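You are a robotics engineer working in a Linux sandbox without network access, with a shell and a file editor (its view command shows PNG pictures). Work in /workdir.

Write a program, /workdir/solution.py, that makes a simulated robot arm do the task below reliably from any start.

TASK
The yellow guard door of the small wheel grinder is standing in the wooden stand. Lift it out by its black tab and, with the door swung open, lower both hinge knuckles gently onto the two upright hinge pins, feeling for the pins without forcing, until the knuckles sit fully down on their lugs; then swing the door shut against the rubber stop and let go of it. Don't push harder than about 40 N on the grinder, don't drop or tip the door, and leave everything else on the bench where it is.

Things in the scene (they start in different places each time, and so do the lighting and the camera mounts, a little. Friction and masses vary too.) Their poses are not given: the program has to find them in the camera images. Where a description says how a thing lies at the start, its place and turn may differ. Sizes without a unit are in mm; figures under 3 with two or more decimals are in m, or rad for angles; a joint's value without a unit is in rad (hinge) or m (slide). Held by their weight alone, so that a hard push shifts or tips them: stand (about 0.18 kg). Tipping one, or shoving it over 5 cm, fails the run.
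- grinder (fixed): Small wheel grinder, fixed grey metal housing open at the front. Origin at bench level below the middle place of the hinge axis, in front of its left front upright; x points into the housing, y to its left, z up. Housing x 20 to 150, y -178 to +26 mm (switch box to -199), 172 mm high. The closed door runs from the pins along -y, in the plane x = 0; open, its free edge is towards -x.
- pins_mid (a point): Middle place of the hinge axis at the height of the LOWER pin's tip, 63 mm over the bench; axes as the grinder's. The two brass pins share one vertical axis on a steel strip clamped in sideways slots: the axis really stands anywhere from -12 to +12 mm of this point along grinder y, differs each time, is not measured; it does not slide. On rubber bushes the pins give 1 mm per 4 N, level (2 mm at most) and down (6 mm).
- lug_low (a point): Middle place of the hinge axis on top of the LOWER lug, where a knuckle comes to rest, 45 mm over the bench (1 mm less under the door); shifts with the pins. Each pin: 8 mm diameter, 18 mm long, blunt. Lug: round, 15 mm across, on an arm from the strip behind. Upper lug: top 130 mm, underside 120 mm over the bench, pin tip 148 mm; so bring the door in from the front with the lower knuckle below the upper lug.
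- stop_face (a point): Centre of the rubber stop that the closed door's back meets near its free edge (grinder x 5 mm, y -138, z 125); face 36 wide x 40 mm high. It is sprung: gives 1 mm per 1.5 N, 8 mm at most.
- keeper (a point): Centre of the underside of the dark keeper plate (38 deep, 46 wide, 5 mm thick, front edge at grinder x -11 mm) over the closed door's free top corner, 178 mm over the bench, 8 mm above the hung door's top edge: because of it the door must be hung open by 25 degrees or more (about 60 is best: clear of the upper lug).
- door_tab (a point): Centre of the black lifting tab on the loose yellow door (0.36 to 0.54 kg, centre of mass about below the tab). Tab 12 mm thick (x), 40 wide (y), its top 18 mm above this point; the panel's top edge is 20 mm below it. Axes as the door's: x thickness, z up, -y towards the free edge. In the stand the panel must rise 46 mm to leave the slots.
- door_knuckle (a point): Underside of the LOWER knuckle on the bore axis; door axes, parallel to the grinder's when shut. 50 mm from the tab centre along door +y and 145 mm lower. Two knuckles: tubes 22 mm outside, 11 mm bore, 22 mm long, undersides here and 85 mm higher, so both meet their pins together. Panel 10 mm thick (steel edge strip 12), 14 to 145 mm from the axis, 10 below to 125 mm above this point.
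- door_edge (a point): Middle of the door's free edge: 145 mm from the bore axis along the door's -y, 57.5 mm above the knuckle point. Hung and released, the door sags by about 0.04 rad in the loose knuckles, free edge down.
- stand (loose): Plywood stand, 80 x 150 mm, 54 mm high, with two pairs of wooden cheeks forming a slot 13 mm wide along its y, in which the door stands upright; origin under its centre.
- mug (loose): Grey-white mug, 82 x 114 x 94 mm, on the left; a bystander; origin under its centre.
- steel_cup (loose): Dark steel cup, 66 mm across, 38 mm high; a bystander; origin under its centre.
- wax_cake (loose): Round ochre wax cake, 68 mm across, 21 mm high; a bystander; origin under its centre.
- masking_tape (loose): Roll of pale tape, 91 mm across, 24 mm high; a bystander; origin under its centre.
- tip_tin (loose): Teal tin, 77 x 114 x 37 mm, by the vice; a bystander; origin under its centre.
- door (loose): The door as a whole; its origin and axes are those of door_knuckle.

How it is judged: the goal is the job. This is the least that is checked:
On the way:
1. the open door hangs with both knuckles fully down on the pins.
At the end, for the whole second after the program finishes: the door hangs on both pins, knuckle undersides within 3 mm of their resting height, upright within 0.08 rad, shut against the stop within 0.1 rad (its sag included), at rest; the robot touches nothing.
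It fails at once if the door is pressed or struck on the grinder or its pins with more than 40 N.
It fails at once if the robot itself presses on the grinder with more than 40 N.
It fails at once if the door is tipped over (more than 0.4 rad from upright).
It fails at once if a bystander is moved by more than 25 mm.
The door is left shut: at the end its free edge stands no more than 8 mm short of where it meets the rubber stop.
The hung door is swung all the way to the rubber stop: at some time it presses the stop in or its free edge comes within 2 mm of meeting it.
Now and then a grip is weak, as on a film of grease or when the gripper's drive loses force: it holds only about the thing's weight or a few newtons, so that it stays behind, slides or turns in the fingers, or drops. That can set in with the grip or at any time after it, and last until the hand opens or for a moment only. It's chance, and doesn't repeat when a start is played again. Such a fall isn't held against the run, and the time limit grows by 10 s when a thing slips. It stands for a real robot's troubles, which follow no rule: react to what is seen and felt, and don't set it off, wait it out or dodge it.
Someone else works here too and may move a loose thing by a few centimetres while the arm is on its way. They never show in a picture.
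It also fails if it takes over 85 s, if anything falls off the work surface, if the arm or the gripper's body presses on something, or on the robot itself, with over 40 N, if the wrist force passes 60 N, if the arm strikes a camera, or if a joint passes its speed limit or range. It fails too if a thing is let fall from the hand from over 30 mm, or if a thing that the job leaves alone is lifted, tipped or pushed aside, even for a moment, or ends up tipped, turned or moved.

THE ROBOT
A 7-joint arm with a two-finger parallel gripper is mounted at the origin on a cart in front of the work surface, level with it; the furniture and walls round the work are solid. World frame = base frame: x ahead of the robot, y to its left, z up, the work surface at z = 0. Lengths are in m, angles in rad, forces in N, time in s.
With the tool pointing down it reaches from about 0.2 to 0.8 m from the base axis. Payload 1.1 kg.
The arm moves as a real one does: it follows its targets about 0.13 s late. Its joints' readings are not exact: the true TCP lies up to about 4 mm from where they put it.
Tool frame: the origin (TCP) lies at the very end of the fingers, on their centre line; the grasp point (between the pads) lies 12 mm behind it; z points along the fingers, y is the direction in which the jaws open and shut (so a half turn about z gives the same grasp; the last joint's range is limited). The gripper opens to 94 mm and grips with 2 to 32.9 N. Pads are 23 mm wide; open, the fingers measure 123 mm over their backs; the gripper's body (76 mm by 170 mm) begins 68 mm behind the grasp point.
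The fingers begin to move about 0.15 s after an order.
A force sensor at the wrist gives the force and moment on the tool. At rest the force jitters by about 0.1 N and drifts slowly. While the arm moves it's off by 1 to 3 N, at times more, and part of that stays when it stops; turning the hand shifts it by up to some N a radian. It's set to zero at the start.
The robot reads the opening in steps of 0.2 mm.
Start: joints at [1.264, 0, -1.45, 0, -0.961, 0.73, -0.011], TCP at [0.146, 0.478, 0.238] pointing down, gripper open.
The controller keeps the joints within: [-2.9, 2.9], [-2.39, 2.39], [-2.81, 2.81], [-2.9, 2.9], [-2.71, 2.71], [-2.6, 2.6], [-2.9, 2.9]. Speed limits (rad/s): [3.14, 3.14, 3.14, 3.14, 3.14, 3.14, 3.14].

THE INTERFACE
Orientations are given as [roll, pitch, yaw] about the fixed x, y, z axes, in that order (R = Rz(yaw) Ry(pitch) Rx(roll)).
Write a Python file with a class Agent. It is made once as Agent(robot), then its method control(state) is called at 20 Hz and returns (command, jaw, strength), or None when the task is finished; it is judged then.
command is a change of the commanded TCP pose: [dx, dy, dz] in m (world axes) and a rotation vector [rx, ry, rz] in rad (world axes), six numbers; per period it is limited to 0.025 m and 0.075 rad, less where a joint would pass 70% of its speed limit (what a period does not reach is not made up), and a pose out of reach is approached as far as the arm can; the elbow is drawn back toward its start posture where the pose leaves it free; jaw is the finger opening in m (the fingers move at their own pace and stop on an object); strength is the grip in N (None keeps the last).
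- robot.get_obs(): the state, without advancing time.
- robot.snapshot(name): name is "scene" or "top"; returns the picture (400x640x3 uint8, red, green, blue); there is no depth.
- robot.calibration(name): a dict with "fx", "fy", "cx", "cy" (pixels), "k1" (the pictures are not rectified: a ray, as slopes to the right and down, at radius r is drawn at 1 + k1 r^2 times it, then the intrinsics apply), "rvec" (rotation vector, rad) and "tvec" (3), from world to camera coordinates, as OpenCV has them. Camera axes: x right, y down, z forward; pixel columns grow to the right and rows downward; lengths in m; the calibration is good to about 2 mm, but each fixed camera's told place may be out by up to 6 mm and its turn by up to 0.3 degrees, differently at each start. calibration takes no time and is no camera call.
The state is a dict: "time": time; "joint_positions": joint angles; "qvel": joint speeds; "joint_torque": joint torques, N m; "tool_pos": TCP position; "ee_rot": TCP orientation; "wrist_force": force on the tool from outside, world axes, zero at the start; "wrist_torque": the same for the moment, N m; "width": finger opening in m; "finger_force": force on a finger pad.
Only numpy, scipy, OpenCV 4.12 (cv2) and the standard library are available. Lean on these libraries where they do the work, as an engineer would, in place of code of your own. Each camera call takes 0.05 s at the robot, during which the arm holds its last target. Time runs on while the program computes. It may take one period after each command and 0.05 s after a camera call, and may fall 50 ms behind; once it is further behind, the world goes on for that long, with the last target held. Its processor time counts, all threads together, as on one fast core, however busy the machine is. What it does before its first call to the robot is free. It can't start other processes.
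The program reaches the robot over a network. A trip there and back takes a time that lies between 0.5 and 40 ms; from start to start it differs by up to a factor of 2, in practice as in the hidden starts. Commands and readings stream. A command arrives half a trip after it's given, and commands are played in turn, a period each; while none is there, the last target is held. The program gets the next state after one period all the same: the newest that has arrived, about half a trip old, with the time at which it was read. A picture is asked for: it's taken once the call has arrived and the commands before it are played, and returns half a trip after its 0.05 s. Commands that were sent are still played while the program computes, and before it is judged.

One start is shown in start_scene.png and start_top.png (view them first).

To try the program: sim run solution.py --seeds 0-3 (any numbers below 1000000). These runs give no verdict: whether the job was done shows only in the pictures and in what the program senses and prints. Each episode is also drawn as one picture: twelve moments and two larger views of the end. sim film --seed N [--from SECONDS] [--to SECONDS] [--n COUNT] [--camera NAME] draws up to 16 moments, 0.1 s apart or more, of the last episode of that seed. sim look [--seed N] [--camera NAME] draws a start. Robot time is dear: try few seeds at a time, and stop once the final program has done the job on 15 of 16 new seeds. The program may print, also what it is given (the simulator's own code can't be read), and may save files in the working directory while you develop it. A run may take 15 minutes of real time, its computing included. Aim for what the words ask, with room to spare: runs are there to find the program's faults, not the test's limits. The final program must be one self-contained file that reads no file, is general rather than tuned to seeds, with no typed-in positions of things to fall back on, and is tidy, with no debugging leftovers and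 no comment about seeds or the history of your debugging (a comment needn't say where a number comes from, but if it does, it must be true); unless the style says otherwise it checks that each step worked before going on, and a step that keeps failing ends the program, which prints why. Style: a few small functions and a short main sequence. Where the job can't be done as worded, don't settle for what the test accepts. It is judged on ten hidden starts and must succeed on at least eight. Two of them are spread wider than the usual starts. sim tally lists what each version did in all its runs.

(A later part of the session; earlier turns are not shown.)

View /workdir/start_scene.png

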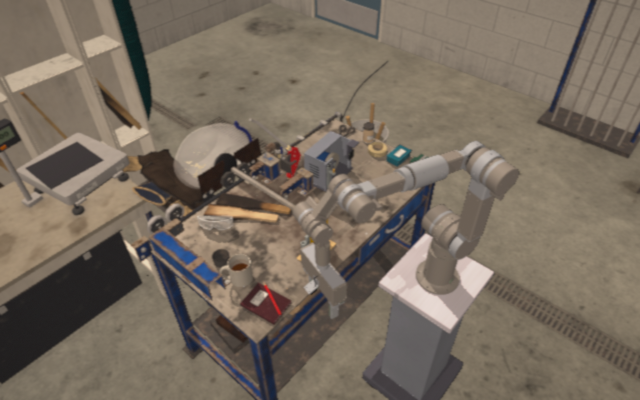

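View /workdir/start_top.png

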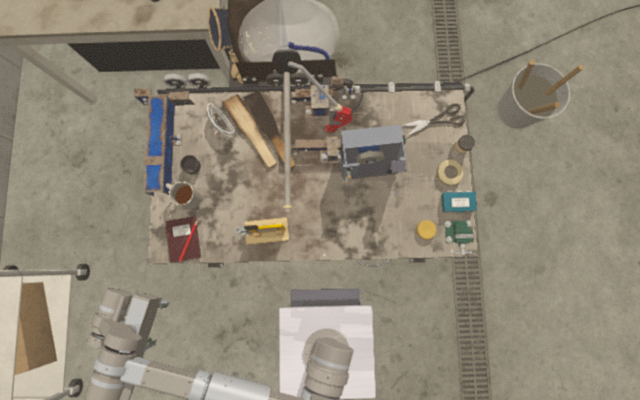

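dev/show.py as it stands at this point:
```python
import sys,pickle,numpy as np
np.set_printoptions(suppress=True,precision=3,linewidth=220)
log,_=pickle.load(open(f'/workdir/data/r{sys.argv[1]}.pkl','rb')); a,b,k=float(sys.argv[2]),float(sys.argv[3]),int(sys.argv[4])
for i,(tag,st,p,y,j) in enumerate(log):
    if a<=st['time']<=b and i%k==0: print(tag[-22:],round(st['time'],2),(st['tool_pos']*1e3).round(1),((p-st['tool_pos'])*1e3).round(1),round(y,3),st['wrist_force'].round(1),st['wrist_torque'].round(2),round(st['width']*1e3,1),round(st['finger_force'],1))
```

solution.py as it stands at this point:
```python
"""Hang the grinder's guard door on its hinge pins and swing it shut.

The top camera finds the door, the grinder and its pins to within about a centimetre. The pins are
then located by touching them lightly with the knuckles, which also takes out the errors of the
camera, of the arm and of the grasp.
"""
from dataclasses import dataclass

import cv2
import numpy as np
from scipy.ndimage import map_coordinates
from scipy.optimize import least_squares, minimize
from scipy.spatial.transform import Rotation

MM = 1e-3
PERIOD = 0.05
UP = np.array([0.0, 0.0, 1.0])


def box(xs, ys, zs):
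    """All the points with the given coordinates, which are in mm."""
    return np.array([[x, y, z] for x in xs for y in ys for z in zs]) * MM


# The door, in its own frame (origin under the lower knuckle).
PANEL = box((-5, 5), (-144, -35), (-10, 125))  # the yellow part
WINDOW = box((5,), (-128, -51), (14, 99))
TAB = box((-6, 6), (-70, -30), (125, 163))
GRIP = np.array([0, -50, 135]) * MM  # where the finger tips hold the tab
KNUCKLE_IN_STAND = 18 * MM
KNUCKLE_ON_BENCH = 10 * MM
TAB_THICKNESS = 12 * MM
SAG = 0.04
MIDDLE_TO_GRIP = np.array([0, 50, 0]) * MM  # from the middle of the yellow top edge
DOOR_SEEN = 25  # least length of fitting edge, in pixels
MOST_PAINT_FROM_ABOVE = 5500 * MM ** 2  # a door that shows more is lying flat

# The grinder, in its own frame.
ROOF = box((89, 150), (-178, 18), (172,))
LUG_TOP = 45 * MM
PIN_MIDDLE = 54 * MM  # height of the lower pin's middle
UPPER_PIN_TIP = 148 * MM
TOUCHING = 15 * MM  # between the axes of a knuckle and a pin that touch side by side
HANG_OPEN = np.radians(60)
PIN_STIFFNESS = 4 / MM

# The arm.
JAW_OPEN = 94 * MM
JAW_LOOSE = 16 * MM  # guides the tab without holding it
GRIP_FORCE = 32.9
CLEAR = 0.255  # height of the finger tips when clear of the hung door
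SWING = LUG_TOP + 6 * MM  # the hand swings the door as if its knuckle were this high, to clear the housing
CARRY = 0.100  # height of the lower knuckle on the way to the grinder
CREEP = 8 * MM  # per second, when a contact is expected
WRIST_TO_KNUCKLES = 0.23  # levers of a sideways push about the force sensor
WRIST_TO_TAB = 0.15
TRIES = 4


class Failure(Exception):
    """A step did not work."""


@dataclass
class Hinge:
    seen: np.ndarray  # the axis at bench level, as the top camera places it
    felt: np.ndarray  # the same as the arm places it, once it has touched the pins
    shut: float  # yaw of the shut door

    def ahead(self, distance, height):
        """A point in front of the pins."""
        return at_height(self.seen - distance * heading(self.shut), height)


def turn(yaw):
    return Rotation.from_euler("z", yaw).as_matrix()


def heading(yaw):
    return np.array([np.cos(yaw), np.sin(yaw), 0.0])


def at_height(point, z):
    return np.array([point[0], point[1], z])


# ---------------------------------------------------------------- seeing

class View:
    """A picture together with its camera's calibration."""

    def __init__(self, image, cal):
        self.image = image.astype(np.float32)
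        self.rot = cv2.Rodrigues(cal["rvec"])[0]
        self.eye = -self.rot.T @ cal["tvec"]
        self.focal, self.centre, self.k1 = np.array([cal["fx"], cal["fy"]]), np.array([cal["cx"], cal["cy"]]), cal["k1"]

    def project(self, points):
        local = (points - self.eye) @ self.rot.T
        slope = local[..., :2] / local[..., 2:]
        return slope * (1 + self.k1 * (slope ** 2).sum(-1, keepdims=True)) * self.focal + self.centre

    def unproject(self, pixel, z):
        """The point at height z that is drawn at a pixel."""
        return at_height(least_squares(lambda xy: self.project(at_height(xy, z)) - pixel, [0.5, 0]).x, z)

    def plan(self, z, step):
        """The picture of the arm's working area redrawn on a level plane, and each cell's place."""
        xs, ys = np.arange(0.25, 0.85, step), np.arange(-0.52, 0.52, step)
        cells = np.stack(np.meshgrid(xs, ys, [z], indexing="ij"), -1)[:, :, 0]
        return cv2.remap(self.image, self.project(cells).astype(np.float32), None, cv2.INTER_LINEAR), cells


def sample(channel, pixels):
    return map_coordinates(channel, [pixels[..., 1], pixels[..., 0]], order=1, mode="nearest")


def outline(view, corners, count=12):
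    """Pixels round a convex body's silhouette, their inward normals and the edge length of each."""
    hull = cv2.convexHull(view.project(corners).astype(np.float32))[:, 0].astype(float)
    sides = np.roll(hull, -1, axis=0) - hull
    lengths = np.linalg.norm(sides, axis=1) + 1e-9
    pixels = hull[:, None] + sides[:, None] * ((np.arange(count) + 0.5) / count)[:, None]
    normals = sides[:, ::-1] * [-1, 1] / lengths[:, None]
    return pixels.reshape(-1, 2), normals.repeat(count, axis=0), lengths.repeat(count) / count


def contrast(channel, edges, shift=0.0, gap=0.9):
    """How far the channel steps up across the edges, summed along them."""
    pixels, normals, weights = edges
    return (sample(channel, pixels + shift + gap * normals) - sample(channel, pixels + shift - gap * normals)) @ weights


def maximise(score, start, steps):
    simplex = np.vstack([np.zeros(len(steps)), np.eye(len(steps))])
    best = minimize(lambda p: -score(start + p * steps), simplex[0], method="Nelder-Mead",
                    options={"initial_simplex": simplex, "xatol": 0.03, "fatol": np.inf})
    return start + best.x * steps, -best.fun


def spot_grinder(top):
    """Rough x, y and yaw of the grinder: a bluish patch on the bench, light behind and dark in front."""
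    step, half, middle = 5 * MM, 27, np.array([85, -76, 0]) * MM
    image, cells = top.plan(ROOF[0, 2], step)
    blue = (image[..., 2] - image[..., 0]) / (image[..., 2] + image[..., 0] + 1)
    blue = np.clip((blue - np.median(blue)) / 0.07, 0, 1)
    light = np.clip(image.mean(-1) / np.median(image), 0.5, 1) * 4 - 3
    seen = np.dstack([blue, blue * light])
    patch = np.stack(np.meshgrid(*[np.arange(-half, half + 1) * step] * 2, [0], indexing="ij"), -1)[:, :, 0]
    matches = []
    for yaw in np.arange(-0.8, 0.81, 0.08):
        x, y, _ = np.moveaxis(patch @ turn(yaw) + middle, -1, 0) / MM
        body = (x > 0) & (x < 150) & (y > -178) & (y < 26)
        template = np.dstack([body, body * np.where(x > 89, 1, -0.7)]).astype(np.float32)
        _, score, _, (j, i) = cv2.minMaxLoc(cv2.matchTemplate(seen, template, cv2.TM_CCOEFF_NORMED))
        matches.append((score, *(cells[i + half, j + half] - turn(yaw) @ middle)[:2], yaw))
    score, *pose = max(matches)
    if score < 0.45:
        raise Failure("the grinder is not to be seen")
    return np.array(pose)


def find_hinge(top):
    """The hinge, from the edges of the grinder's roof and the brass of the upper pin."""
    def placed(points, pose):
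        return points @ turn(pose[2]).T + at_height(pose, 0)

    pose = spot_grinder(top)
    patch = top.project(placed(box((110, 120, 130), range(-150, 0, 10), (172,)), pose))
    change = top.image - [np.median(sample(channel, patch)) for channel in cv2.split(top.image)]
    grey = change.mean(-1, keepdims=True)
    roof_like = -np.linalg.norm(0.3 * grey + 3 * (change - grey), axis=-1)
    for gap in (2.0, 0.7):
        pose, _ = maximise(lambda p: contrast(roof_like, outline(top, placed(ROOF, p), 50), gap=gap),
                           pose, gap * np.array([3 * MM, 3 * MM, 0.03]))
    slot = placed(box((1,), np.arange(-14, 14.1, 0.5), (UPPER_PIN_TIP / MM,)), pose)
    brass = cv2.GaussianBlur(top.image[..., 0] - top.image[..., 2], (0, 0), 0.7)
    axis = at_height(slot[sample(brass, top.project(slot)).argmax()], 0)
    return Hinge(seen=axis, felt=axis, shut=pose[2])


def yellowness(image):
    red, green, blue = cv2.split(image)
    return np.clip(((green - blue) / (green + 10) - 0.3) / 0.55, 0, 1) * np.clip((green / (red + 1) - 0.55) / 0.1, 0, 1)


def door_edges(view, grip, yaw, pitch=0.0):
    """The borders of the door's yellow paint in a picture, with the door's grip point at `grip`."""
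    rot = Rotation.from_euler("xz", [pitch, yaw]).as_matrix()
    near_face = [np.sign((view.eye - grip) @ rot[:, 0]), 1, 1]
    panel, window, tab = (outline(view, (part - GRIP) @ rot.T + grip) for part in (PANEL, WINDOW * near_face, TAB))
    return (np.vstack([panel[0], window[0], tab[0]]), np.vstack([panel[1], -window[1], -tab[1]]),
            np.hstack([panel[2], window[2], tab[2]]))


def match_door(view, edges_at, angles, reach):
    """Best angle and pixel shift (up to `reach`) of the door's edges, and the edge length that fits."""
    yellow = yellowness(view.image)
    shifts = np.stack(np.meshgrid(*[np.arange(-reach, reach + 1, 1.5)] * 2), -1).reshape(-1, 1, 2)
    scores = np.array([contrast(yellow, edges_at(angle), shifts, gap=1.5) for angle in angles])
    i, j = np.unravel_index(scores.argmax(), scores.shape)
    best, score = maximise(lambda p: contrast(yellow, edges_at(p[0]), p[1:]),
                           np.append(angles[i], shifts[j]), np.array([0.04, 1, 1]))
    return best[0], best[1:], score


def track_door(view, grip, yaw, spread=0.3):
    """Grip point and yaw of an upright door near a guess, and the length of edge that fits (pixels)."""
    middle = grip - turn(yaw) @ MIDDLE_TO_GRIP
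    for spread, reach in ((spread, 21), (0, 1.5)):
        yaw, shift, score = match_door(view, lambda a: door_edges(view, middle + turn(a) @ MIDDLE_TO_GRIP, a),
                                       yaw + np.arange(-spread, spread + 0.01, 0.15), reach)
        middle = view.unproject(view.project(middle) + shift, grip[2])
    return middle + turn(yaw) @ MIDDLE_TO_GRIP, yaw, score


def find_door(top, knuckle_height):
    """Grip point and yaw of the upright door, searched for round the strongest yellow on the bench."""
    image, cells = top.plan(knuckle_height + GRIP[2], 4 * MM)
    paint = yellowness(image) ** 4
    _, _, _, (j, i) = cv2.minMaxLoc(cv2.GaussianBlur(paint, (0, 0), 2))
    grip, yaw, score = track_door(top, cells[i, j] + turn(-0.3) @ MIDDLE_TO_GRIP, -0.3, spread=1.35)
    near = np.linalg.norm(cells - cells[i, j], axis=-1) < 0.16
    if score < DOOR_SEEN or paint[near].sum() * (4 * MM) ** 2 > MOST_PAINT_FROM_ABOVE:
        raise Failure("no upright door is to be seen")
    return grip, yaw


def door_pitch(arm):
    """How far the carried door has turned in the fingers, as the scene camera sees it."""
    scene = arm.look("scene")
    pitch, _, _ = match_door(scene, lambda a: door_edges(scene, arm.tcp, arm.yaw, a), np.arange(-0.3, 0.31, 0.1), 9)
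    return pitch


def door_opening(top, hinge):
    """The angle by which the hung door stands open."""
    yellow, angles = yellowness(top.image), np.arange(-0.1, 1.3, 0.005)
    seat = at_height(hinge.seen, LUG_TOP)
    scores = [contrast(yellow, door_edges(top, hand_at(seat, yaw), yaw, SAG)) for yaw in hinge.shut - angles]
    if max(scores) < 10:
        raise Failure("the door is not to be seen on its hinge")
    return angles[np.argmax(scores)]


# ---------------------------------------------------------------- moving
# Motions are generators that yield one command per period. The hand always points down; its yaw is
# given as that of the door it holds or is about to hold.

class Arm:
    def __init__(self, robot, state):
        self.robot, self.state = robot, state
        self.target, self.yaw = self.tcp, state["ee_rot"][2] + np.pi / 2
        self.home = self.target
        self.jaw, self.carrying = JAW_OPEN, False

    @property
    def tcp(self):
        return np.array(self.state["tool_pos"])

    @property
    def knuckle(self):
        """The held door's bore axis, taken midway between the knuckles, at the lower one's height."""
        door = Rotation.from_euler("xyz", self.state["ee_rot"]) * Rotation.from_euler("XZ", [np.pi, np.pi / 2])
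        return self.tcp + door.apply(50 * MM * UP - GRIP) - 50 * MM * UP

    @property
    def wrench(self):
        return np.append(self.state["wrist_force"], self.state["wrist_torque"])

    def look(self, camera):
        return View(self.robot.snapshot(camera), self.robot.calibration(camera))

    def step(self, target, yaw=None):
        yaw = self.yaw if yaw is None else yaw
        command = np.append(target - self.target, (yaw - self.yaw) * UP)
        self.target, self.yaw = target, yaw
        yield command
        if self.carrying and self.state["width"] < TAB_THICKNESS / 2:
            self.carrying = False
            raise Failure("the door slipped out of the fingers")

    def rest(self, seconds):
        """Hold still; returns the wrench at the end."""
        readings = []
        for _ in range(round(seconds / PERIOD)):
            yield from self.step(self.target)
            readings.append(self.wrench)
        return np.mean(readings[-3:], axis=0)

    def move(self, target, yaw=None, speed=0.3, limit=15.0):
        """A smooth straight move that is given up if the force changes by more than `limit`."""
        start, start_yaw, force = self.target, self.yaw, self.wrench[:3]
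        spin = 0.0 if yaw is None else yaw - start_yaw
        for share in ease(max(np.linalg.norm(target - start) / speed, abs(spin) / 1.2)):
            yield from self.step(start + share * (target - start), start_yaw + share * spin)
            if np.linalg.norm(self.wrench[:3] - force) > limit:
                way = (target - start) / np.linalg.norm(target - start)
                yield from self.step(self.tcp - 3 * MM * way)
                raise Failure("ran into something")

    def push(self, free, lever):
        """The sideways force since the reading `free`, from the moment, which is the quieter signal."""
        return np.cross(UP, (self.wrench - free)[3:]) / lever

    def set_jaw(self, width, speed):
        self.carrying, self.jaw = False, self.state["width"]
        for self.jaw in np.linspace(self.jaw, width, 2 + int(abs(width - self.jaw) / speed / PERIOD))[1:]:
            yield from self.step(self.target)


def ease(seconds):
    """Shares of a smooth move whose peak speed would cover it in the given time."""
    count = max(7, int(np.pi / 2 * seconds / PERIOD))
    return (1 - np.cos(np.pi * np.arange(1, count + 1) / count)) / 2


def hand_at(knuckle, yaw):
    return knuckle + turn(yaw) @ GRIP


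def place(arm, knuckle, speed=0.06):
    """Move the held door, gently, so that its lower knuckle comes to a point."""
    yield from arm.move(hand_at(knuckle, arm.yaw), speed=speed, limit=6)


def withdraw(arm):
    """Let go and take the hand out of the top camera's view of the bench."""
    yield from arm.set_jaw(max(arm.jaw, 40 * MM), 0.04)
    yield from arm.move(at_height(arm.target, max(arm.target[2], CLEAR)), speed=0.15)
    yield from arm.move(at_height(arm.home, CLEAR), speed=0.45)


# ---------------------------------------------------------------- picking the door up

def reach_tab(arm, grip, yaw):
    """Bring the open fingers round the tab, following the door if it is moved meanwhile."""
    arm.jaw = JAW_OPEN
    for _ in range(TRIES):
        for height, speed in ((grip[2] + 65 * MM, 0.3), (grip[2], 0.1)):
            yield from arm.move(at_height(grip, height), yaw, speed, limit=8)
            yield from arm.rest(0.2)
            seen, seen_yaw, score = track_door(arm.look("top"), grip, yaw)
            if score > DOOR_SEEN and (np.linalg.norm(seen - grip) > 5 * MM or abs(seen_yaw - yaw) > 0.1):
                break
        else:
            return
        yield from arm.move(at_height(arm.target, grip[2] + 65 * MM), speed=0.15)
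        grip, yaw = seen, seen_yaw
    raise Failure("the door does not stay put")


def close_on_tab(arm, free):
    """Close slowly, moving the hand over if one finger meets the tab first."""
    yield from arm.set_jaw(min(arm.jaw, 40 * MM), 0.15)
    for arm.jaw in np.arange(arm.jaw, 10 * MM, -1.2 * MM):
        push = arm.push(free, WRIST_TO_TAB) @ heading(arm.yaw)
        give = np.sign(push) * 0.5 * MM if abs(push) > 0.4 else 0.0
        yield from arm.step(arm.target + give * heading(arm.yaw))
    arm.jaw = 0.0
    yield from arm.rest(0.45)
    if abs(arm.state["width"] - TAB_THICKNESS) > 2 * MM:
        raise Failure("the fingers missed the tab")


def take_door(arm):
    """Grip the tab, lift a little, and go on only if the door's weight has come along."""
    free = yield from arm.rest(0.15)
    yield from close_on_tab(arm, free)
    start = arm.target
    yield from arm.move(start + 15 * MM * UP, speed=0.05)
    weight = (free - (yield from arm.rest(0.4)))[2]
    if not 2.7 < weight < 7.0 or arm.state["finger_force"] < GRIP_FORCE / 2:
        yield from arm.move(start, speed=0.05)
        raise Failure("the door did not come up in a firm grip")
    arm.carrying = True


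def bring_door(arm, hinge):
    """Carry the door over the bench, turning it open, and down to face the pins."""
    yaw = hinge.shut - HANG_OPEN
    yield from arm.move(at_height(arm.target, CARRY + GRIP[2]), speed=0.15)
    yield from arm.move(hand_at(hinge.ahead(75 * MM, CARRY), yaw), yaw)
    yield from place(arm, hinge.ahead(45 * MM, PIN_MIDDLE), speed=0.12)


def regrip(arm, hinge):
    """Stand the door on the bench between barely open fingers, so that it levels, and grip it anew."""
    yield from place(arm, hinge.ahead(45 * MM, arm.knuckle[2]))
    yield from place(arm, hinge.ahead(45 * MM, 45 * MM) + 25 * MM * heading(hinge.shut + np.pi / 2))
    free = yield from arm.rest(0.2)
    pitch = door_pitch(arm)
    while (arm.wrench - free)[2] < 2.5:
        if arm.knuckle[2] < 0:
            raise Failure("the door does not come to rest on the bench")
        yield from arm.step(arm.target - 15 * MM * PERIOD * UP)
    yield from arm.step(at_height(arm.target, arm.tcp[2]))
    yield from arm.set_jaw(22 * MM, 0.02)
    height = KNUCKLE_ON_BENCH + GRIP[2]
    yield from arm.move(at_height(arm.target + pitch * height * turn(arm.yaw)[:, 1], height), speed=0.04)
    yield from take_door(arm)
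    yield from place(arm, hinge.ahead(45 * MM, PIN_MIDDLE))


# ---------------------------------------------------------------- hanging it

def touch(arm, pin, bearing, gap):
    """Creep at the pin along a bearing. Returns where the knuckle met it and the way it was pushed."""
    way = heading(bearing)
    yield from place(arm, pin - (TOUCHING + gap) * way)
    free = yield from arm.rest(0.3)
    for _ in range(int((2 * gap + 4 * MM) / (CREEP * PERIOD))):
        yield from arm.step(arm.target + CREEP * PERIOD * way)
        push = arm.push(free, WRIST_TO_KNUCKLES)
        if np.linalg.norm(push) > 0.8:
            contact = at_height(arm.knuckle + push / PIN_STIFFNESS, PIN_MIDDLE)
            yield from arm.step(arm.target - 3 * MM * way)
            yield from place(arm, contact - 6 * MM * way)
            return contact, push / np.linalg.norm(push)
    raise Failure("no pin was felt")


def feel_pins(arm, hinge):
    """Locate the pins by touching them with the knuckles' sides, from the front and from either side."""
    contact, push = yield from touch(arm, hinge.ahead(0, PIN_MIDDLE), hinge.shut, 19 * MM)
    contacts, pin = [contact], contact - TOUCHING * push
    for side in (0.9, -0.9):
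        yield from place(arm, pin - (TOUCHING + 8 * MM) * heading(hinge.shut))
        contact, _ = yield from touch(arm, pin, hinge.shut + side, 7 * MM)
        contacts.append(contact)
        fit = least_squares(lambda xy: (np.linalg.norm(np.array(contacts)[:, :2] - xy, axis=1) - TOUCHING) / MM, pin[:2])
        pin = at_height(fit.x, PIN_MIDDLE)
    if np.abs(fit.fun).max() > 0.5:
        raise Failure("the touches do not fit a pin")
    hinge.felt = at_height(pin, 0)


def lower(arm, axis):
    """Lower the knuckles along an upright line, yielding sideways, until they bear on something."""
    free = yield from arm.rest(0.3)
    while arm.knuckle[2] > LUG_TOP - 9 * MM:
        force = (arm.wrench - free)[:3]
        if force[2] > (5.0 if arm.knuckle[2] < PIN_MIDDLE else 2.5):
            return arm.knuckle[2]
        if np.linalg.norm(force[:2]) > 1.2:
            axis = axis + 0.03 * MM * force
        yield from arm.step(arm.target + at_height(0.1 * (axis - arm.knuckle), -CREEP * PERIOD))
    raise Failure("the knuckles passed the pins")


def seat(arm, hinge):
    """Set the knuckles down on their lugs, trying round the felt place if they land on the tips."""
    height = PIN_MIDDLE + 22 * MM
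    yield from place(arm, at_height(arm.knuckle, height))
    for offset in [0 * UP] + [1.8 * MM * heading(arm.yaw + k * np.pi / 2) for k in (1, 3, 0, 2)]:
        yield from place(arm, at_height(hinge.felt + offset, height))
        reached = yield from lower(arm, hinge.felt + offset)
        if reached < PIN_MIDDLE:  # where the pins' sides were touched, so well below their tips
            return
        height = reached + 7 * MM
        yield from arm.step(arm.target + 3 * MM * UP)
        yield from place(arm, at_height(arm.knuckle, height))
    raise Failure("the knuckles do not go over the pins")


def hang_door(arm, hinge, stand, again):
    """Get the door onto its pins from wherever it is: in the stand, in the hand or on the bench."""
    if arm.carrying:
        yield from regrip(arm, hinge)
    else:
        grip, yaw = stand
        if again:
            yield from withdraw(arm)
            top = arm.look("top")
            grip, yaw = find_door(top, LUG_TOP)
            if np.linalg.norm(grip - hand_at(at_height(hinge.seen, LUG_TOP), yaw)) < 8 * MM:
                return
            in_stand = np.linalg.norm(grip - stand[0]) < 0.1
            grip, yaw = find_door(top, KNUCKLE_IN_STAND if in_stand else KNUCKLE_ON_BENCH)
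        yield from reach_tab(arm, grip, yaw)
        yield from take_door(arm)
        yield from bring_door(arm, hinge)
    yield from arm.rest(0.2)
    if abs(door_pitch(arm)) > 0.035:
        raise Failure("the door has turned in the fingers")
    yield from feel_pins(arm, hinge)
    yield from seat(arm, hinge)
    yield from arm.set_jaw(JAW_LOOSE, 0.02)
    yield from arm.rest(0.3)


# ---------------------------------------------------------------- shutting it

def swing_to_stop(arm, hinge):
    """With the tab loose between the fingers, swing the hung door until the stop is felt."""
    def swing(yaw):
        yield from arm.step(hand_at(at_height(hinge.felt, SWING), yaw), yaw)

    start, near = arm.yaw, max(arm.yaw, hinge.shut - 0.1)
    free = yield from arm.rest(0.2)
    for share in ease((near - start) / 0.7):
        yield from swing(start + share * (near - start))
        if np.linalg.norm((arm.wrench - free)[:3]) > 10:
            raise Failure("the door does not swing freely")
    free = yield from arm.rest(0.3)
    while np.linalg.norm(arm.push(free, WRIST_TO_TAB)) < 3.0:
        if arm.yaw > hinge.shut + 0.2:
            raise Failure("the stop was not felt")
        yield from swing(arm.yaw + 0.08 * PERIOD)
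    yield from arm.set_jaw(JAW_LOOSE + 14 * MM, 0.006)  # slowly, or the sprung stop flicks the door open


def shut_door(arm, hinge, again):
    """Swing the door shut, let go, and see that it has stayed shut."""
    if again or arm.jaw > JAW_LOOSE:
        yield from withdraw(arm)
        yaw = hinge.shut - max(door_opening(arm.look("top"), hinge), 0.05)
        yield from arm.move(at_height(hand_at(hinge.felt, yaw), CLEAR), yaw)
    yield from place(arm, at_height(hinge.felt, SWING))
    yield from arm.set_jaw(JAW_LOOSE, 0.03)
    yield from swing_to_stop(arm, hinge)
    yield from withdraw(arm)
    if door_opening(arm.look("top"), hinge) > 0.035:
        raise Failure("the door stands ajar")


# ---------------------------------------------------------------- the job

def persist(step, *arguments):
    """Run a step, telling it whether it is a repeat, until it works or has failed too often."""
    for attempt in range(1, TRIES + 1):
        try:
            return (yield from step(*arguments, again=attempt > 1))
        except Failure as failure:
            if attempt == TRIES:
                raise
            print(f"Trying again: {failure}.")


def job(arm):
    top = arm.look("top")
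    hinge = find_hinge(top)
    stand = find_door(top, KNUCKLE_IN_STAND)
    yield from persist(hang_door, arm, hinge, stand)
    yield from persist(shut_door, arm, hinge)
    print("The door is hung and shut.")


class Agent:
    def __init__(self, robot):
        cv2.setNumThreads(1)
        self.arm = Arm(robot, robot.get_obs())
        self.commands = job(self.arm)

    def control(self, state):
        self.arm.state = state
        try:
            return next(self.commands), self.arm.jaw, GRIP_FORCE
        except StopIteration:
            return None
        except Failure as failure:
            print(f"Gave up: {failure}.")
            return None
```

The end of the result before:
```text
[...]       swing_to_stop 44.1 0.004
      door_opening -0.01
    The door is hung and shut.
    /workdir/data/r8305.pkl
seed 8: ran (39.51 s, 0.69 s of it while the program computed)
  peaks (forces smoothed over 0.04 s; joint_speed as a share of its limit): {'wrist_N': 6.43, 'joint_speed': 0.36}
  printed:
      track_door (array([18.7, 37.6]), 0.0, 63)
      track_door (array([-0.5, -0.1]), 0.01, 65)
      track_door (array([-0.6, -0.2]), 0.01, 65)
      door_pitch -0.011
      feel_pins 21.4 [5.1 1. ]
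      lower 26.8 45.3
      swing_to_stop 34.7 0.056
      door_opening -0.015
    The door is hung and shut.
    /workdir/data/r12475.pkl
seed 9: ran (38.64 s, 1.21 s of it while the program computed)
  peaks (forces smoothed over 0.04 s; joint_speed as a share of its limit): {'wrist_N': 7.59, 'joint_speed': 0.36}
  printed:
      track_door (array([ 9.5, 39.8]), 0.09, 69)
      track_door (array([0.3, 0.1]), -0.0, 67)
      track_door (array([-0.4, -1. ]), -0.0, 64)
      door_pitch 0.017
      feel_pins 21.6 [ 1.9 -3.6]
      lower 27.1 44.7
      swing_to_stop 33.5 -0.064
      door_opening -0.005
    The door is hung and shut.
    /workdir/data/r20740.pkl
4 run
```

```bash
cd /workdir; python3 dev/show.py 13664 4.5 8 2 | cut -c1-150; echo; python3 dev/show.py 13664 26.5 34 3;echo;  python3 dev/show.py 8305 5.2 10 2
```

```text
take_door/close_on_tab 4.59 [414.7 349.3 153.9] [-0.3 -0.5 -0.9] 0.369 [ 0.4  0.8 -0.3] [ 0.   -0.    0.01] 38.6 0.0
take_door/close_on_tab 4.69 [414.7 349.3 153.9] [-0.3 -0.5 -0.9] 0.369 [ 0.4  0.7 -0.1] [-0.   -0.01  0.01] 36.2 0.0
take_door/close_on_tab 4.79 [414.7 349.3 154. ] [-0.3 -0.5 -1. ] 0.369 [ 0.4  0.8 -0.1] [ 0.01 -0.    0.01] 33.7 0.0
take_door/close_on_tab 4.89 [414.7 349.3 153.9] [-0.3 -0.5 -0.9] 0.369 [ 0.5  1.  -0.1] [-0.   -0.01  0.01] 31.2 0.0
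take_door/close_on_tab 4.99 [414.7 349.3 153.9] [-0.3 -0.6 -0.9] 0.369 [ 0.4  0.7 -0.1] [-0. -0.  0.] 29.0 0.0
take_door/close_on_tab 5.09 [414.7 349.3 154. ] [-0.3 -0.6 -1. ] 0.369 [ 0.4  0.7 -0. ] [ 0.01 -0.01  0.01] 26.6 0.0
take_door/close_on_tab 5.19 [414.8 349.3 153.9] [-0.3 -0.5 -0.9] 0.369 [0.4 0.8 0. ] [ 0.   -0.01  0.01] 24.1 0.0
take_door/close_on_tab 5.29 [414.8 349.3 154. ] [-0.3 -0.6 -1. ] 0.369 [ 0.3  0.8 -0.1] [ 0.   -0.01  0.01] 21.6 0.0
take_door/close_on_tab 5.39 [414.8 349.3 154. ] [-0.3 -0.6 -1. ] 0.369 [ 0.4  0.8 -0.1] [ 0.   -0.01  0.01] 19.4 0.0
take_door/close_on_tab 5.49 [414.5 349.1 153.5] [-0.  -0.3 -0.5] 0.369 [ 0.5  0.7 -0.2] [ 0.   -0.    0.01] 17.0 0.0
door/close_on_tab/rest 5.59 [414.4 349.  153.4] [ 0.1 -0.2 -0.4] 0.369 [ 0.3  0.6 -0.1] [-0.01  0.01  0.  ] 14.5 0.0
door/close_on_tab/rest 5.69 [414.5 349.  153.4] [-0.  -0.3 -0.4] 0.369 [ 1.3  0.7 -0.7] [ 0.01 -0.34  0.07] 12.3 8.6
door/close_on_tab/rest 5.79 [414.7 349.3 153.4] [-0.3 -0.5 -0.4] 0.369 [ 1.2  0.7 -0.8] [ 0.04 -0.32  0.05] 11.8 32.7
door/close_on_tab/rest 5.89 [414.7 349.2 153.4] [-0.3 -0.5 -0.4] 0.369 [ 1.2  0.8 -0.7] [ 0.05 -0.31  0.06] 11.8 32.7
ng_door/take_door/move 5.99 [414.7 349.2 153.4] [-0.3 -0.5  0.1] 0.369 [ 1.   0.8 -0.7] [ 0.04 -0.31  0.05] 11.8 32.7
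ng_door/take_door/move 6.09 [414.7 349.3 153.4] [-0.3 -0.5  3.4] 0.369 [ 1.2  0.8 -0.7] [ 0.05 -0.32  0.06] 11.8 32.7
ng_door/take_door/move 6.19 [414.7 349.2 153.3] [-0.3 -0.5  8.5] 0.369 [ 1.3  0.7 -0.7] [ 0.04 -0.31  0.06] 11.8 32.7
ng_door/take_door/move 6.29 [413.8 348.5 153.4] [ 0.6  0.2 12.9] 0.369 [ 1.5  1.2 -4. ] [ 0.16 -0.35  0.06] 11.8 32.7
ng_door/take_door/move 6.39 [411.6 346.7 155.7] [ 2.9  2.  12.3] 0.369 [-0.3  0.5 -4.4] [0.03 0.   0.01] 11.8 32.7
ng_door/take_door/rest 6.49 [412.6 347.6 160.3] [1.8 1.2 7.7] 0.369 [ 0.7  0.4 -4.6] [ 0.07 -0.01  0.02] 11.8 32.7
ng_door/take_door/rest 6.59 [413.6 348.3 164. ] [0.9 0.4 4. ] 0.369 [ 0.   0.6 -4.1] [ 0.02  0.14 -0.  ] 11.8 32.7
ng_door/take_door/rest 6.69 [413.6 348.4 165.9] [0.8 0.3 2.1] 0.369 [-0.3  0.3 -3.8] [-0.02  0.15 -0.02] 11.8 32.7
ng_door/take_door/rest 6.79 [413.9 348.7 167.1] [0.5 0.1 0.9] 0.369 [-0.   0.3 -4.4] [-0.02  0.16 -0.01] 11.8 32.7
g_door/bring_door/move 6.89 [414.1 348.8 167.9] [ 0.3 -0.1  3.4] 0.369 [-0.1  0.3 -4.3] [-0.01  0.15 -0.01] 11.8 32.7
g_door/bring_door/move 6.99 [414.3 349.  168.8] [ 0.2 -0.2 11.8] 0.369 [ 0.2  0.5 -4.7] [-0.01  0.14 -0.01] 11.8 32.7
g_door/bring_door/move 7.09 [414.2 348.9 173. ] [ 0.2 -0.1 21. ] 0.369 [ 0.1  0.5 -5. ] [ 0.04  0.04 -0.01] 11.8 32.7
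g_door/bring_door/move 7.19 [414.3 348.9 182.8] [ 0.2 -0.2 26.1] 0.369 [-0.2  0.6 -5. ] [ 0.01  0.1  -0.02] 11.8 32.7
g_door/bring_door/move 7.29 [414.3 349.  196.7] [ 0.1 -0.3 25.7] 0.369 [-0.3 -0.6 -4.6] [-0.02  0.19 -0.02] 11.8 32.7
g_door/bring_door/move 7.39 [415.2 349.7 211.9] [-0.7 -0.9 19.8] 0.369 [ 0.2  0.1 -4.1] [ 0.08 -0.02  0.01] 11.8 32.7
g_door/bring_door/move 7.49 [415.3 349.8 225. ] [-0.9 -1.1 10. ] 0.369 [ 0.4  0.4 -3.1] [0.02 0.01 0.  ] 11.8 32.7
g_door/bring_door/move 7.59 [415.3 349.7 233.3] [-0.8 -3.1  1.7] 0.363 [ 0.3  0.5 -3.6] [0.04 0.01 0.01] 11.8 32.7
g_door/bring_door/move 7.69 [415.  349.5 235.9] [-0.3 -9.2 -0.9] 0.345 [ 0.3  1.  -4. ] [0.13 0.04 0.01] 11.8 32.7
g_door/bring_door/move 7.79 [415.5 347.  237.7] [ -0.4 -17.2  -2.7] 0.316 [-0.1  0.6 -4. ] [0.1  0.06 0.01] 11.8 32.7
g_door/bring_door/move 7.89 [416.4 340.7 239.7] [ -0.8 -25.3  -4.7] 0.275 [ 0.6  1.  -4. ] [ 0.09 -0.03  0.01] 11.8 32.7
g_door/bring_door/move 7.99 [416.1 329.3 238.4] [  0.  -31.9  -3.4] 0.225 [ 0.1  1.3 -3.2] [0.1  0.02 0.01] 11.8 32.7

hang_door/seat/_/lower 26.51 [518.8 -79.2 184.2] [ 0.1  1.6 -2.4] -0.865 [-0.3  0.1 -4.3] [ 0.03 -0.04 -0.  ] 11.8 32.7
hang_door/seat/_/lower 26.66 [518.8 -79.2 182.9] [ 0.1  1.7 -2.3] -0.865 [-0.1 -0.2 -4. ] [ 0.03 -0.03  0.  ] 11.8 32.7
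hang_door/seat/_/lower 26.81 [518.8 -78.6 181.7] [ 0.1  1.3 -2.3] -0.865 [-0.2 -0.3 -3.9] [ 0.02 -0.03  0.  ] 11.8 32.7
hang_door/seat/_/lower 26.96 [519.  -77.7 180.5] [-0.1  0.1 -2.3] -0.865 [-0.3 -0.  -4.1] [ 0.03 -0.03 -0.  ] 11.8 32.7
sist/hang_door/set_jaw 27.11 [519.3 -77.6 180.3] [-0.5 -0.2 -2.9] -0.865 [-1.5 -0.5  1.7] [0.1  0.18 0.03] 11.8 32.7
sist/hang_door/set_jaw 27.26 [519.7 -77.6 180.2] [-0.8 -0.2 -2.8] -0.865 [-2.6 -0.8  6.6] [0.13 0.36 0.04] 11.8 32.7
persist/hang_door/rest 27.41 [519.8 -77.1 179. ] [-0.9 -0.7 -1.6] -0.865 [-0.3  0.3 -0.1] [ 0.    0.01 -0.  ] 13.8 0.0
persist/hang_door/rest 27.56 [519.6 -77.1 178.4] [-0.7 -0.7 -1. ] -0.865 [-0.2 -0.  -0.1] [-0.01  0.01 -0.01] 15.7 0.0
t/shut_door/place/move 27.71 [519.5 -77.  178. ] [-0.6 -0.9  1. ] -0.865 [-0.2  0.1 -0. ] [-0.    0.01 -0.  ] 16.0 0.0
t/shut_door/place/move 27.86 [519.5 -77.1 178. ] [-0.6 -1.5  6.4] -0.865 [-0.3  0.   0.1] [0.   0.02 0.  ] 16.0 0.0
sist/shut_door/set_jaw 28.01 [518.  -76.8 178.6] [ 0.9 -1.9  7.4] -0.865 [ 0.  -0.1  0.1] [-0.01  0.01  0.  ] 16.0 0.0
r/_/swing_to_stop/rest 28.16 [518.7 -77.  182.7] [ 0.2 -1.8  3.3] -0.865 [-0.1  0.2  0.1] [-0.  0. -0.] 16.0 0.0
/_/swing_to_stop/swing 28.31 [519.  -77.  184.1] [ 0.1 -2.   1.9] -0.86 [-0.   0.  -0.1] [-0.    0.    0.01] 16.0 0.0
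/_/swing_to_stop/swing 28.46 [519.1 -77.  184.7] [ 0.9 -3.   1.3] -0.833 [-0.  -0.2 -0.1] [-0.01  0.01  0.  ] 16.0 0.0
/_/swing_to_stop/swing 28.61 [519.9 -77.2 186.1] [ 1.8 -4.6 -0.1] -0.783 [ 0.1  0.2 -0.1] [ 0.03  0.   -0.  ] 16.0 0.0
/_/swing_to_stop/swing 28.76 [521.  -79.3 188.5] [ 3.3 -4.8 -2.5] -0.714 [-0.2  0.  -0. ] [ 0.    0.01 -0.  ] 16.0 0.0
/_/swing_to_stop/swing 28.91 [522.6 -81.6 190.8] [ 5.  -5.2 -4.8] -0.628 [-0.1  0.1 -0. ] [ 0.02  0.01 -0.  ] 16.0 0.0
/_/swing_to_stop/swing 29.06 [525.2 -84.  190.8] [ 6.4 -5.4 -4.8] -0.531 [ 0.1  0.  -0.4] [ 0.    0.02 -0.  ] 16.0 0.0
/_/swing_to_stop/swing 29.21 [529.  -86.7 190.8] [ 7.2 -5.1 -4.8] -0.427 [-0.6  0.5 -0.2] [ 0.04  0.04 -0.  ] 16.0 0.1
/_/swing_to_stop/swing 29.36 [533.5 -89.2 190.8] [ 7.7 -4.6 -4.8] -0.321 [0.3 0.3 0.1] [ 0.03  0.03 -0.01] 16.0 0.1
/_/swing_to_stop/swing 29.51 [538.3 -91.2 190.7] [ 7.9 -3.9 -4.7] -0.219 [-0.2  0.6 -0.3] [ 0.05  0.04 -0.  ] 16.0 0.1
/_/swing_to_stop/swing 29.66 [543.2 -92.8 190.8] [ 7.5 -3.2 -4.8] -0.125 [ 0.6  0.5 -0.3] [0.05 0.03 0.  ] 16.0 0.1
/_/swing_to_stop/swing 29.81 [547.9 -93.8 190.8] [ 6.8 -2.5 -4.8] -0.045 [-0.3  0.4 -0.3] [0.04 0.03 0.  ] 16.0 0.1
/_/swing_to_stop/swing 29.96 [552.1 -94.5 190.8] [ 5.8 -1.8 -4.8] 0.018 [ 0.5  0.7 -0.2] [0.04 0.04 0.  ] 16.0 0.1
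/_/swing_to_stop/swing 30.11 [555.4 -95.1 190.8] [ 4.7 -1.1 -4.8] 0.061 [-0.3  0.5  0.3] [ 0.03  0.04 -0.  ] 16.0 0.1
/_/swing_to_stop/swing 30.26 [557.2 -95.4 190.6] [ 3.8 -0.8 -4.6] 0.081 [-1.8  1.8  1.7] [0.23 0.38 0.01] 16.0 1.0
r/_/swing_to_stop/rest 30.41 [558.  -95.7 189.6] [ 3.  -0.5 -3.6] 0.082 [-5.5  1.2  6.5] [0.13 1.19 0.05] 16.0 3.1
r/_/swing_to_stop/rest 30.56 [558.2 -95.7 189.1] [ 2.9 -0.5 -3.1] 0.082 [-6.1  0.8  6.9] [0.07 1.29 0.07] 16.0 3.4
/_/swing_to_stop/swing 30.71 [558.2 -95.7 189.1] [ 3.3 -0.5 -3.1] 0.09 [-6.1  0.9  7. ] [0.09 1.28 0.06] 16.0 3.3
/_/swing_to_stop/swing 30.86 [558.2 -95.6 189.1] [ 3.8 -0.5 -3.1] 0.102 [-6.1  1.4  7.2] [0.2  1.28 0.06] 16.0 3.3
/_/swing_to_stop/swing 31.01 [558.4 -95.6 189.1] [ 4.3 -0.4 -3.1] 0.114 [-7.   2.2  7.5] [0.39 1.46 0.05] 16.0 3.7
/swing_to_stop/set_jaw 31.16 [558.5 -95.7 189.1] [ 4.4 -0.4 -3.1] 0.118 [-7.9  3.   7.8] [0.53 1.57 0.05] 16.0 4.0
/swing_to_stop/set_jaw 31.31 [558.6 -95.7 189. ] [ 4.2 -0.4 -3. ] 0.118 [-7.8  3.2  8. ] [0.6  1.55 0.04] 16.2 3.9
/swing_to_stop/set_jaw 31.46 [559.  -95.7 188.9] [ 3.9 -0.3 -2.9] 0.118 [-6.5  2.7  7.2] [0.48 1.3  0.03] 17.0 3.3
/swing_to_stop/set_jaw 31.61 [559.3 -95.8 188.8] [ 3.5 -0.2 -2.8] 0.118 [-5.5  1.8  4.9] [0.35 1.06 0.02] 18.0 2.6
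/swing_to_stop/set_jaw 31.76 [559.7 -95.9 188.8] [ 3.1 -0.1 -2.8] 0.118 [-4.4  2.3  4.3] [0.37 0.89 0.02] 18.7 2.2
/swing_to_stop/set_jaw 31.91 [560.2 -96.  188.5] [ 2.6 -0.  -2.5] 0.118 [-4.9  1.2  4.9] [0.15 0.97 0.04] 19.7 2.5
/swing_to_stop/set_jaw 32.06 [560.6 -96.1 188.2] [ 2.2  0.1 -2.2] 0.118 [-4.3  1.1  4.3] [0.17 0.89 0.03] 20.7 2.2
/swing_to_stop/set_jaw 32.21 [561.2 -96.2 188. ] [ 1.7  0.2 -2. ] 0.118 [-5.1  1.1  5.6] [0.17 1.02 0.04] 21.4 2.5
/swing_to_stop/set_jaw 32.36 [561.6 -96.2 187.8] [ 1.3  0.2 -1.8] 0.118 [-5.   1.4  5.2] [0.22 0.97 0.03] 22.4 2.4
/swing_to_stop/set_jaw 32.51 [562.  -96.3 187.6] [ 0.8  0.3 -1.6] 0.118 [-4.7  1.2  5.4] [0.19 0.94 0.03] 23.4 2.3
/swing_to_stop/set_jaw 32.66 [562.5 -96.4 187.4] [ 0.4  0.4 -1.4] 0.118 [-4.5  1.1  5. ] [0.21 0.9  0.03] 24.1 2.2
/swing_to_stop/set_jaw 32.81 [562.9 -96.5 187.2] [-0.1  0.5 -1.2] 0.118 [-4.1  1.5  4.7] [0.22 0.85 0.02] 25.1 2.1
/swing_to_stop/set_jaw 32.96 [563.3 -96.6 187. ] [-0.4  0.6 -1. ] 0.118 [-3.5  1.1  3.3] [0.14 0.7  0.03] 25.8 1.7
/swing_to_stop/set_jaw 33.11 [563.7 -96.6 186.9] [-0.8  0.6 -0.9] 0.118 [-2.6  0.9  2.2] [0.14 0.5  0.01] 26.8 1.2
/swing_to_stop/set_jaw 33.26 [564.  -96.7 186.8] [-1.2  0.6 -0.8] 0.118 [-1.9  1.2  1.7] [0.19 0.39 0.  ] 27.8 0.9
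/swing_to_stop/set_jaw 33.41 [564.4 -96.7 186.8] [-1.5  0.7 -0.8] 0.118 [-1.5  0.2  1.1] [0.04 0.29 0.01] 28.5 0.7
_door/withdraw/set_jaw 33.56 [564.8 -96.2 186.8] [-2.   0.2 -0.8] 0.118 [-1.6 -0.9  1.3] [-0.26  0.28  0.03] 29.5 0.8
_door/withdraw/set_jaw 33.71 [565.4 -96.  186.8] [-2.6 -0.  -0.8] 0.118 [ 0.1  0.4 -0.2] [-0.03  0.02  0.  ] 31.5 0.1
hut_door/withdraw/move 33.86 [565.5 -95.6 186.8] [-2.7 -0.4  6.7] 0.118 [ 0.1  0.5 -0. ] [-0.    0.01  0.  ] 36.7 0.0

take_door/close_on_tab 5.22 [488.3 264.9 153.9] [-0.3 -0.6 -0.9] -0.072 [-0.3 -0.2  0.1] [-0.01  0.01  0.  ] 40.1 0.0
take_door/close_on_tab 5.32 [488.3 264.9 153.9] [-0.3 -0.6 -0.9] -0.072 [-0.2 -0.2  0.1] [-0.01  0.   -0.01] 37.1 0.0
take_door/close_on_tab 5.42 [488.3 264.9 153.9] [-0.3 -0.6 -0.9] -0.072 [-0.2 -0.1  0.2] [-0. -0.  0.] 34.7 0.0
take_door/close_on_tab 5.52 [488.3 264.9 154. ] [-0.3 -0.6 -1. ] -0.072 [-0.1 -0.2  0.2] [-0.01 -0.   -0.  ] 32.5 0.0
take_door/close_on_tab 5.62 [488.3 264.9 153.9] [-0.3 -0.6 -0.9] -0.072 [-0.2 -0.2  0.2] [-0.01  0.   -0.  ] 30.0 0.0
take_door/close_on_tab 5.72 [488.3 264.9 154. ] [-0.3 -0.6 -1. ] -0.072 [-0.1 -0.2  0.1] [-0.01  0.    0.  ] 27.6 0.0
take_door/close_on_tab 5.82 [488.3 264.9 154. ] [-0.3 -0.6 -1. ] -0.072 [-0.2 -0.2  0.2] [-0.01  0.   -0.  ] 25.1 0.0
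take_door/close_on_tab 5.92 [488.3 264.9 153.9] [-0.3 -0.6 -0.9] -0.072 [-0.2 -0.   0.2] [-0.  0.  0.] 22.9 0.0
take_door/close_on_tab 6.02 [488.3 264.9 153.9] [-0.3 -0.6 -0.9] -0.072 [-0.1 -0.2  0.2] [-0.01  0.   -0.  ] 20.4 0.0
take_door/close_on_tab 6.12 [488.3 264.8 153.9] [-0.3 -0.6 -0.9] -0.072 [-0.3 -0.3  0.2] [-0. -0. -0.] 18.0 0.0
door/close_on_tab/rest 6.22 [488.4 264.9 154. ] [-0.3 -0.6 -1. ] -0.072 [-0.2 -0.1  0.1] [-0.01  0.01  0.  ] 15.5 0.0
door/close_on_tab/rest 6.32 [488.3 264.9 153.9] [-0.3 -0.6 -0.9] -0.072 [-0.2 -0.1  0.2] [-0.01 -0.    0.  ] 13.3 0.0
door/close_on_tab/rest 6.42 [488.4 264.9 154. ] [-0.4 -0.6 -1. ] -0.072 [-0.  -0.5  0.2] [-0.12 -0.11 -0.01] 11.8 32.8
door/close_on_tab/rest 6.52 [488.4 264.9 153.9] [-0.4 -0.6 -0.9] -0.072 [ 0.1 -0.6  0.1] [-0.13 -0.12 -0.  ] 11.8 32.8
door/close_on_tab/rest 6.62 [488.5 264.9 154. ] [-0.5 -0.7 -1. ] -0.072 [ 0.3 -0.6  0.3] [-0.08 -0.17  0.02] 11.8 18.6
ng_door/take_door/move 6.72 [488.5 264.9 154. ] [-0.5 -0.7  0.8] -0.072 [ 0.4 -0.5  0.2] [-0.09 -0.18  0.03] 11.8 18.3
ng_door/take_door/move 6.82 [488.5 264.9 154. ] [-0.5 -0.7  5.2] -0.072 [ 0.4 -0.4  0.2] [-0.09 -0.18  0.02] 11.8 18.3
ng_door/take_door/move 6.92 [488.3 264.9 154. ] [-0.3 -0.6 10.3] -0.072 [ 1.1  0.9 -0.3] [ 0.15 -0.36  0.04] 11.8 18.3
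ng_door/take_door/move 7.02 [485.9 263.6 154.8] [ 2.1  0.7 12.8] -0.072 [ 0.5  0.1 -1.7] [-0.02 -0.34  0.02] 11.8 18.3
ng_door/take_door/rest 7.12 [485.6 263.4 158.8] [2.4 0.8 9.2] -0.072 [ 0.3 -0.2 -1.4] [-0.02 -0.14  0.02] 11.8 18.3
ng_door/take_door/rest 7.22 [486.1 263.7 162.5] [1.9 0.6 5.5] -0.072 [-0.4  0.3 -1.4] [0.   0.12 0.01] 11.8 18.3
ng_door/take_door/rest 7.32 [486.5 264.  165.1] [1.5 0.3 2.9] -0.072 [-0.7  0.3 -1.3] [ 0.02  0.24 -0.  ] 11.8 18.3
ng_door/take_door/rest 7.42 [487.  264.2 166.7] [1.  0.1 1.3] -0.072 [-1.1  0.1 -1.4] [-0.    0.22 -0.  ] 11.8 18.3
ng_door/take_door/move 7.52 [487.4 264.4 167.6] [ 0.7 -0.1 -0.1] -0.072 [-0.8  0.2 -1.3] [-0.    0.22  0.  ] 11.8 18.3
ng_door/take_door/move 7.62 [487.5 264.5 168.1] [ 0.5 -0.2 -3.9] -0.072 [-0.8  0.2 -1.4] [ 0.01  0.22 -0.  ] 11.8 18.3
ng_door/take_door/move 7.72 [487.5 264.5 168.2] [ 0.5 -0.2 -9. ] -0.072 [-0.6  0.2 -1.2] [ 0.    0.21 -0.  ] 11.8 18.3
ng_door/take_door/move 7.82 [488.8 264.8 168.2] [ -0.8  -0.5 -13.4] -0.072 [-0.6 -0.1  1. ] [-0.1   0.33  0.02] 12.1 18.3
ng_door/take_door/move 7.92 [490.3 265.3 165.8] [ -2.3  -1.  -12.8] -0.072 [-1.3  0.3  2.6] [0.03 0.42 0.02] 12.1 18.3
_door/withdraw/set_jaw 8.02 [489.3 264.7 161.5] [-1.3 -0.5 -8.5] -0.072 [-1.9  0.2  2.4] [ 0.06  0.59 -0.  ] 12.1 18.3
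_door/withdraw/set_jaw 8.12 [488.6 264.4 158.5] [-0.6 -0.1 -5.5] -0.072 [-2.2  0.3  1.5] [ 0.04  0.58 -0.02] 12.1 18.3
_door/withdraw/set_jaw 8.22 [489.6 264.8 156.5] [-1.6 -0.5 -3.5] -0.072 [-0.1 -0.1 -0.1] [-0.    0.03 -0.  ] 14.8 0.1
_door/withdraw/set_jaw 8.32 [489.3 264.7 155.3] [-1.3 -0.4 -2.3] -0.072 [-0.5 -0.2 -0.2] [-0.01  0.01 -0.01] 18.7 0.0
_door/withdraw/set_jaw 8.42 [489.1 264.6 154.6] [-1.1 -0.3 -1.6] -0.072 [-0.1  0.1 -0. ] [-0.  0. -0.] 22.6 0.0
_door/withdraw/set_jaw 8.52 [489.  264.5 154.2] [-1.  -0.2 -1.2] -0.072 [ 0.  -0.3  0.1] [-0.02  0.    0.  ] 26.8 0.0
_door/withdraw/set_jaw 8.62 [488.9 264.5 154. ] [-0.9 -0.2 -1. ] -0.072 [-0.  -0.2  0.2] [-0.01 -0.   -0.01] 30.8 0.0
ang_door/withdraw/move 8.72 [488.9 264.5 154. ] [-0.9 -0.2  1.3] -0.072 [ 0.  -0.3  0. ] [-0.02  0.   -0.  ] 34.7 0.0
ang_door/withdraw/move 8.82 [488.9 264.5 154. ] [-0.9 -0.2  7.9] -0.072 [ 0.  -0.3  0.1] [-0.01 -0.   -0.  ] 38.6 0.0
ang_door/withdraw/move 8.92 [487.7 263.8 154. ] [ 0.4  0.4 18.2] -0.072 [ 0.1 -0.3 -0.3] [-0.01 -0.01  0.01] 39.9 0.0
ang_door/withdraw/move 9.02 [486.  263.  157.7] [ 2.   1.3 27.7] -0.072 [-0.3  0.5 -0.3] [-0.01  0.01  0.01] 40.1 0.0
ang_door/withdraw/move 9.12 [486.6 263.3 168.8] [ 1.4  1.  31.4] -0.072 [ 0.2 -0.1 -1.2] [-0.   -0.01 -0.  ] 40.1 0.0
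ang_door/withdraw/move 9.22 [487.8 263.9 185.1] [ 0.3  0.4 30.3] -0.072 [ 0.3 -0.3 -1. ] [ 0. -0.  0.] 40.1 0.0
ang_door/withdraw/move 9.32 [488.5 264.2 202.3] [-0.4  0.  27.2] -0.072 [ 0.1 -0.2 -0.1] [-0.    0.01  0.  ] 40.1 0.0
ang_door/withdraw/move 9.42 [488.7 264.4 218.4] [-0.7 -0.1 23. ] -0.072 [-0.4  0.1 -0.2] [0. 0. 0.] 40.1 0.0
ang_door/withdraw/move 9.52 [488.8 264.4 232.5] [-0.8 -0.1 17.4] -0.072 [-0.4 -0.2  0.2] [-0.01  0.01 -0.01] 40.1 0.0
ang_door/withdraw/move 9.62 [488.8 264.4 243.8] [-0.8 -0.1 10.6] -0.072 [-0.2  0.7  0.5] [ 0. -0.  0.] 40.1 0.0
ang_door/withdraw/move 9.72 [488.8 264.4 251.6] [-1.8  0.5  3.4] -0.072 [-0.2 -0.2  0.2] [0.   0.01 0.  ] 40.1 0.0
ang_door/withdraw/move 9.82 [488.7 264.4 255.1] [-10.2   5.9  -0.1] -0.072 [-0.  -0.1  0.2] [ 0.01 -0.02  0.02] 40.1 0.0
ang_door/withdraw/move 9.92 [486.8 265.5 257.2] [-25.   15.2  -2.2] -0.072 [ 0.8 -0.6 -0.2] [-0.03 -0.04  0.01] 40.1 0.0
```

```bash
cd /workdir; python3 - <<'E'
s=open('solution.py').read()
a=s.index('def swing_to_stop'); b=s.index('def shut_door')
s=s[:a]+'''def swing_to_stop(arm, hinge):
    """With the tab loose between the fingers, swing the hung door until the stop is felt."""
    free, rate = (yield from arm.rest(0.3)), 0.0
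    while np.linalg.norm(arm.push(free, WRIST_TO_TAB)) < 3.0:
        if arm.yaw > hinge.shut + 0.35:
            raise Failure("the stop was not felt")
        rate = min(rate + 0.05, np.clip(2.5 * (hinge.shut - 0.15 - arm.yaw), 0.1, 0.6))
        yaw = arm.yaw + rate * PERIOD
        yield from arm.step(hand_at(at_height(hinge.felt, SWING), yaw), yaw)
    yield from arm.set_jaw(JAW_LOOSE + 14 * MM, 0.006)  # slowly, or the sprung stop flicks the door open


'''+s[b:]
s=s.replace('JAW_LOOSE = 16','JAW_LOOSE = 18')
s=s.replace('''            return arm.knuckle[2]
''','''            yield from arm.step(at_height(arm.target, arm.tcp[2]))
            return arm.knuckle[2]
''').replace('''        yield from arm.step(arm.target + 3 * MM * UP)
''','')
s=s.replace('''arm.state["finger_force"] < GRIP_FORCE / 2''','not arm.grip_is_firm')
s=s.replace('''    def look(self''','''    @property
    def grip_is_firm(self):
        return self.state["finger_force"] > 0.75 * GRIP_FORCE

    def look(self''')
s=s.replace('''        yield from arm.step(arm.target + CREEP * PERIOD * way)
''','''        if not arm.grip_is_firm:
            raise Failure("the grip has gone weak")
        yield from arm.step(arm.target + CREEP * PERIOD * way)
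''')
s=s.replace('abs(door_pitch(arm)) > 0.035','abs(door_pitch(arm)) > 0.06')
open('solution.py','w').write(s)
E
cat > dev/inj1.txt <<'E'
_fp=feel_pins; _n=[0,0]
def feel_pins(arm,h):
    yield from _fp(arm,h)
    _n[0]+=1
    if _n[0]==1: raise Failure('injected')
_sw=swing_to_stop
def swing_to_stop(arm,h):
    _n[1]+=1
    if _n[1]==1:
        yield from arm.rest(.2); raise Failure('injected')
    yield from _sw(arm,h)
E
cat > dev/inj2.txt <<'E'
_seat=seat; _n=[0,0]
def seat(arm,h):
    true=h.felt; h.felt=true+2.6*MM*heading(arm.yaw+1.5*np.pi+0.5)
    yield from _seat(arm,h); h.felt=true
    arm.carrying=False; raise Failure('injected loss over the pins')
E
cat solution.py dev/wrap.txt dev/inj1.txt > dev/inj.py; sim run dev/inj.py --seeds 1;  cat solution.py dev/wrap.txt dev/inj2.txt > dev/inj.py; sim run dev/inj.py --seeds 11
```

```text
seed 1: ran (68.38 s, 0.86 s of it while the program computed)
  peaks (forces smoothed over 0.04 s; joint_speed as a share of its limit): {'wrist_N': 7.69, 'joint_speed': 0.4}
  printed:
      track_door (array([-42.3,  37. ]), 0.67, 68)
      track_door (array([0.4, 0.5]), -0.01, 69)
      track_door (array([-0.3, -0.1]), 0.01, 68)
      door_pitch 0.002
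      feel_pins 21.8 [16.5 -2.3]
    Trying again: injected.
      door_pitch 0.007
      door_pitch 0.01
      feel_pins 41.8 [17.  -1.6]
      lower 47.3 45.4
    Trying again: injected.
      door_opening 1.005
      swing_to_stop 63.5 -0.132
      door_opening -0.005
    The door is hung and shut.
    /workdir/data/r13664.pkl
seed 1 drawn, picture: /workdir/pics/film_30_1.png
1 run
seed 11: ran (56.08 s, 0.62 s of it while the program computed)
  peaks (forces smoothed over 0.04 s; joint_speed as a share of its limit): {'wrist_N': 7.66, 'joint_speed': 0.33}
  printed:
      track_door (array([-30.6,  38.7]), 0.58, 72)
      track_door (array([-1. , -0.2]), 0.02, 67)
      track_door (array([-1.1, -0.8]), 0.02, 65)
      door_pitch 0.005
      feel_pins 22.3 [15.8 -0.5]
      lower 25.5 63.8
    Trying again: ran into something.
    Trying again: ran into something.
    Trying again: ran into something.
      door_pitch 0.003
      door_pitch 0.004
      feel_pins 46.9 [15.3 -1.1]
      lower 50.2 63.0
      lower 54.8 45.1
    Gave up: injected loss over the pins.
    /workdir/data/r2036.pkl
seed 11 drawn, picture: /workdir/pics/film_31_11.png
1 run
```

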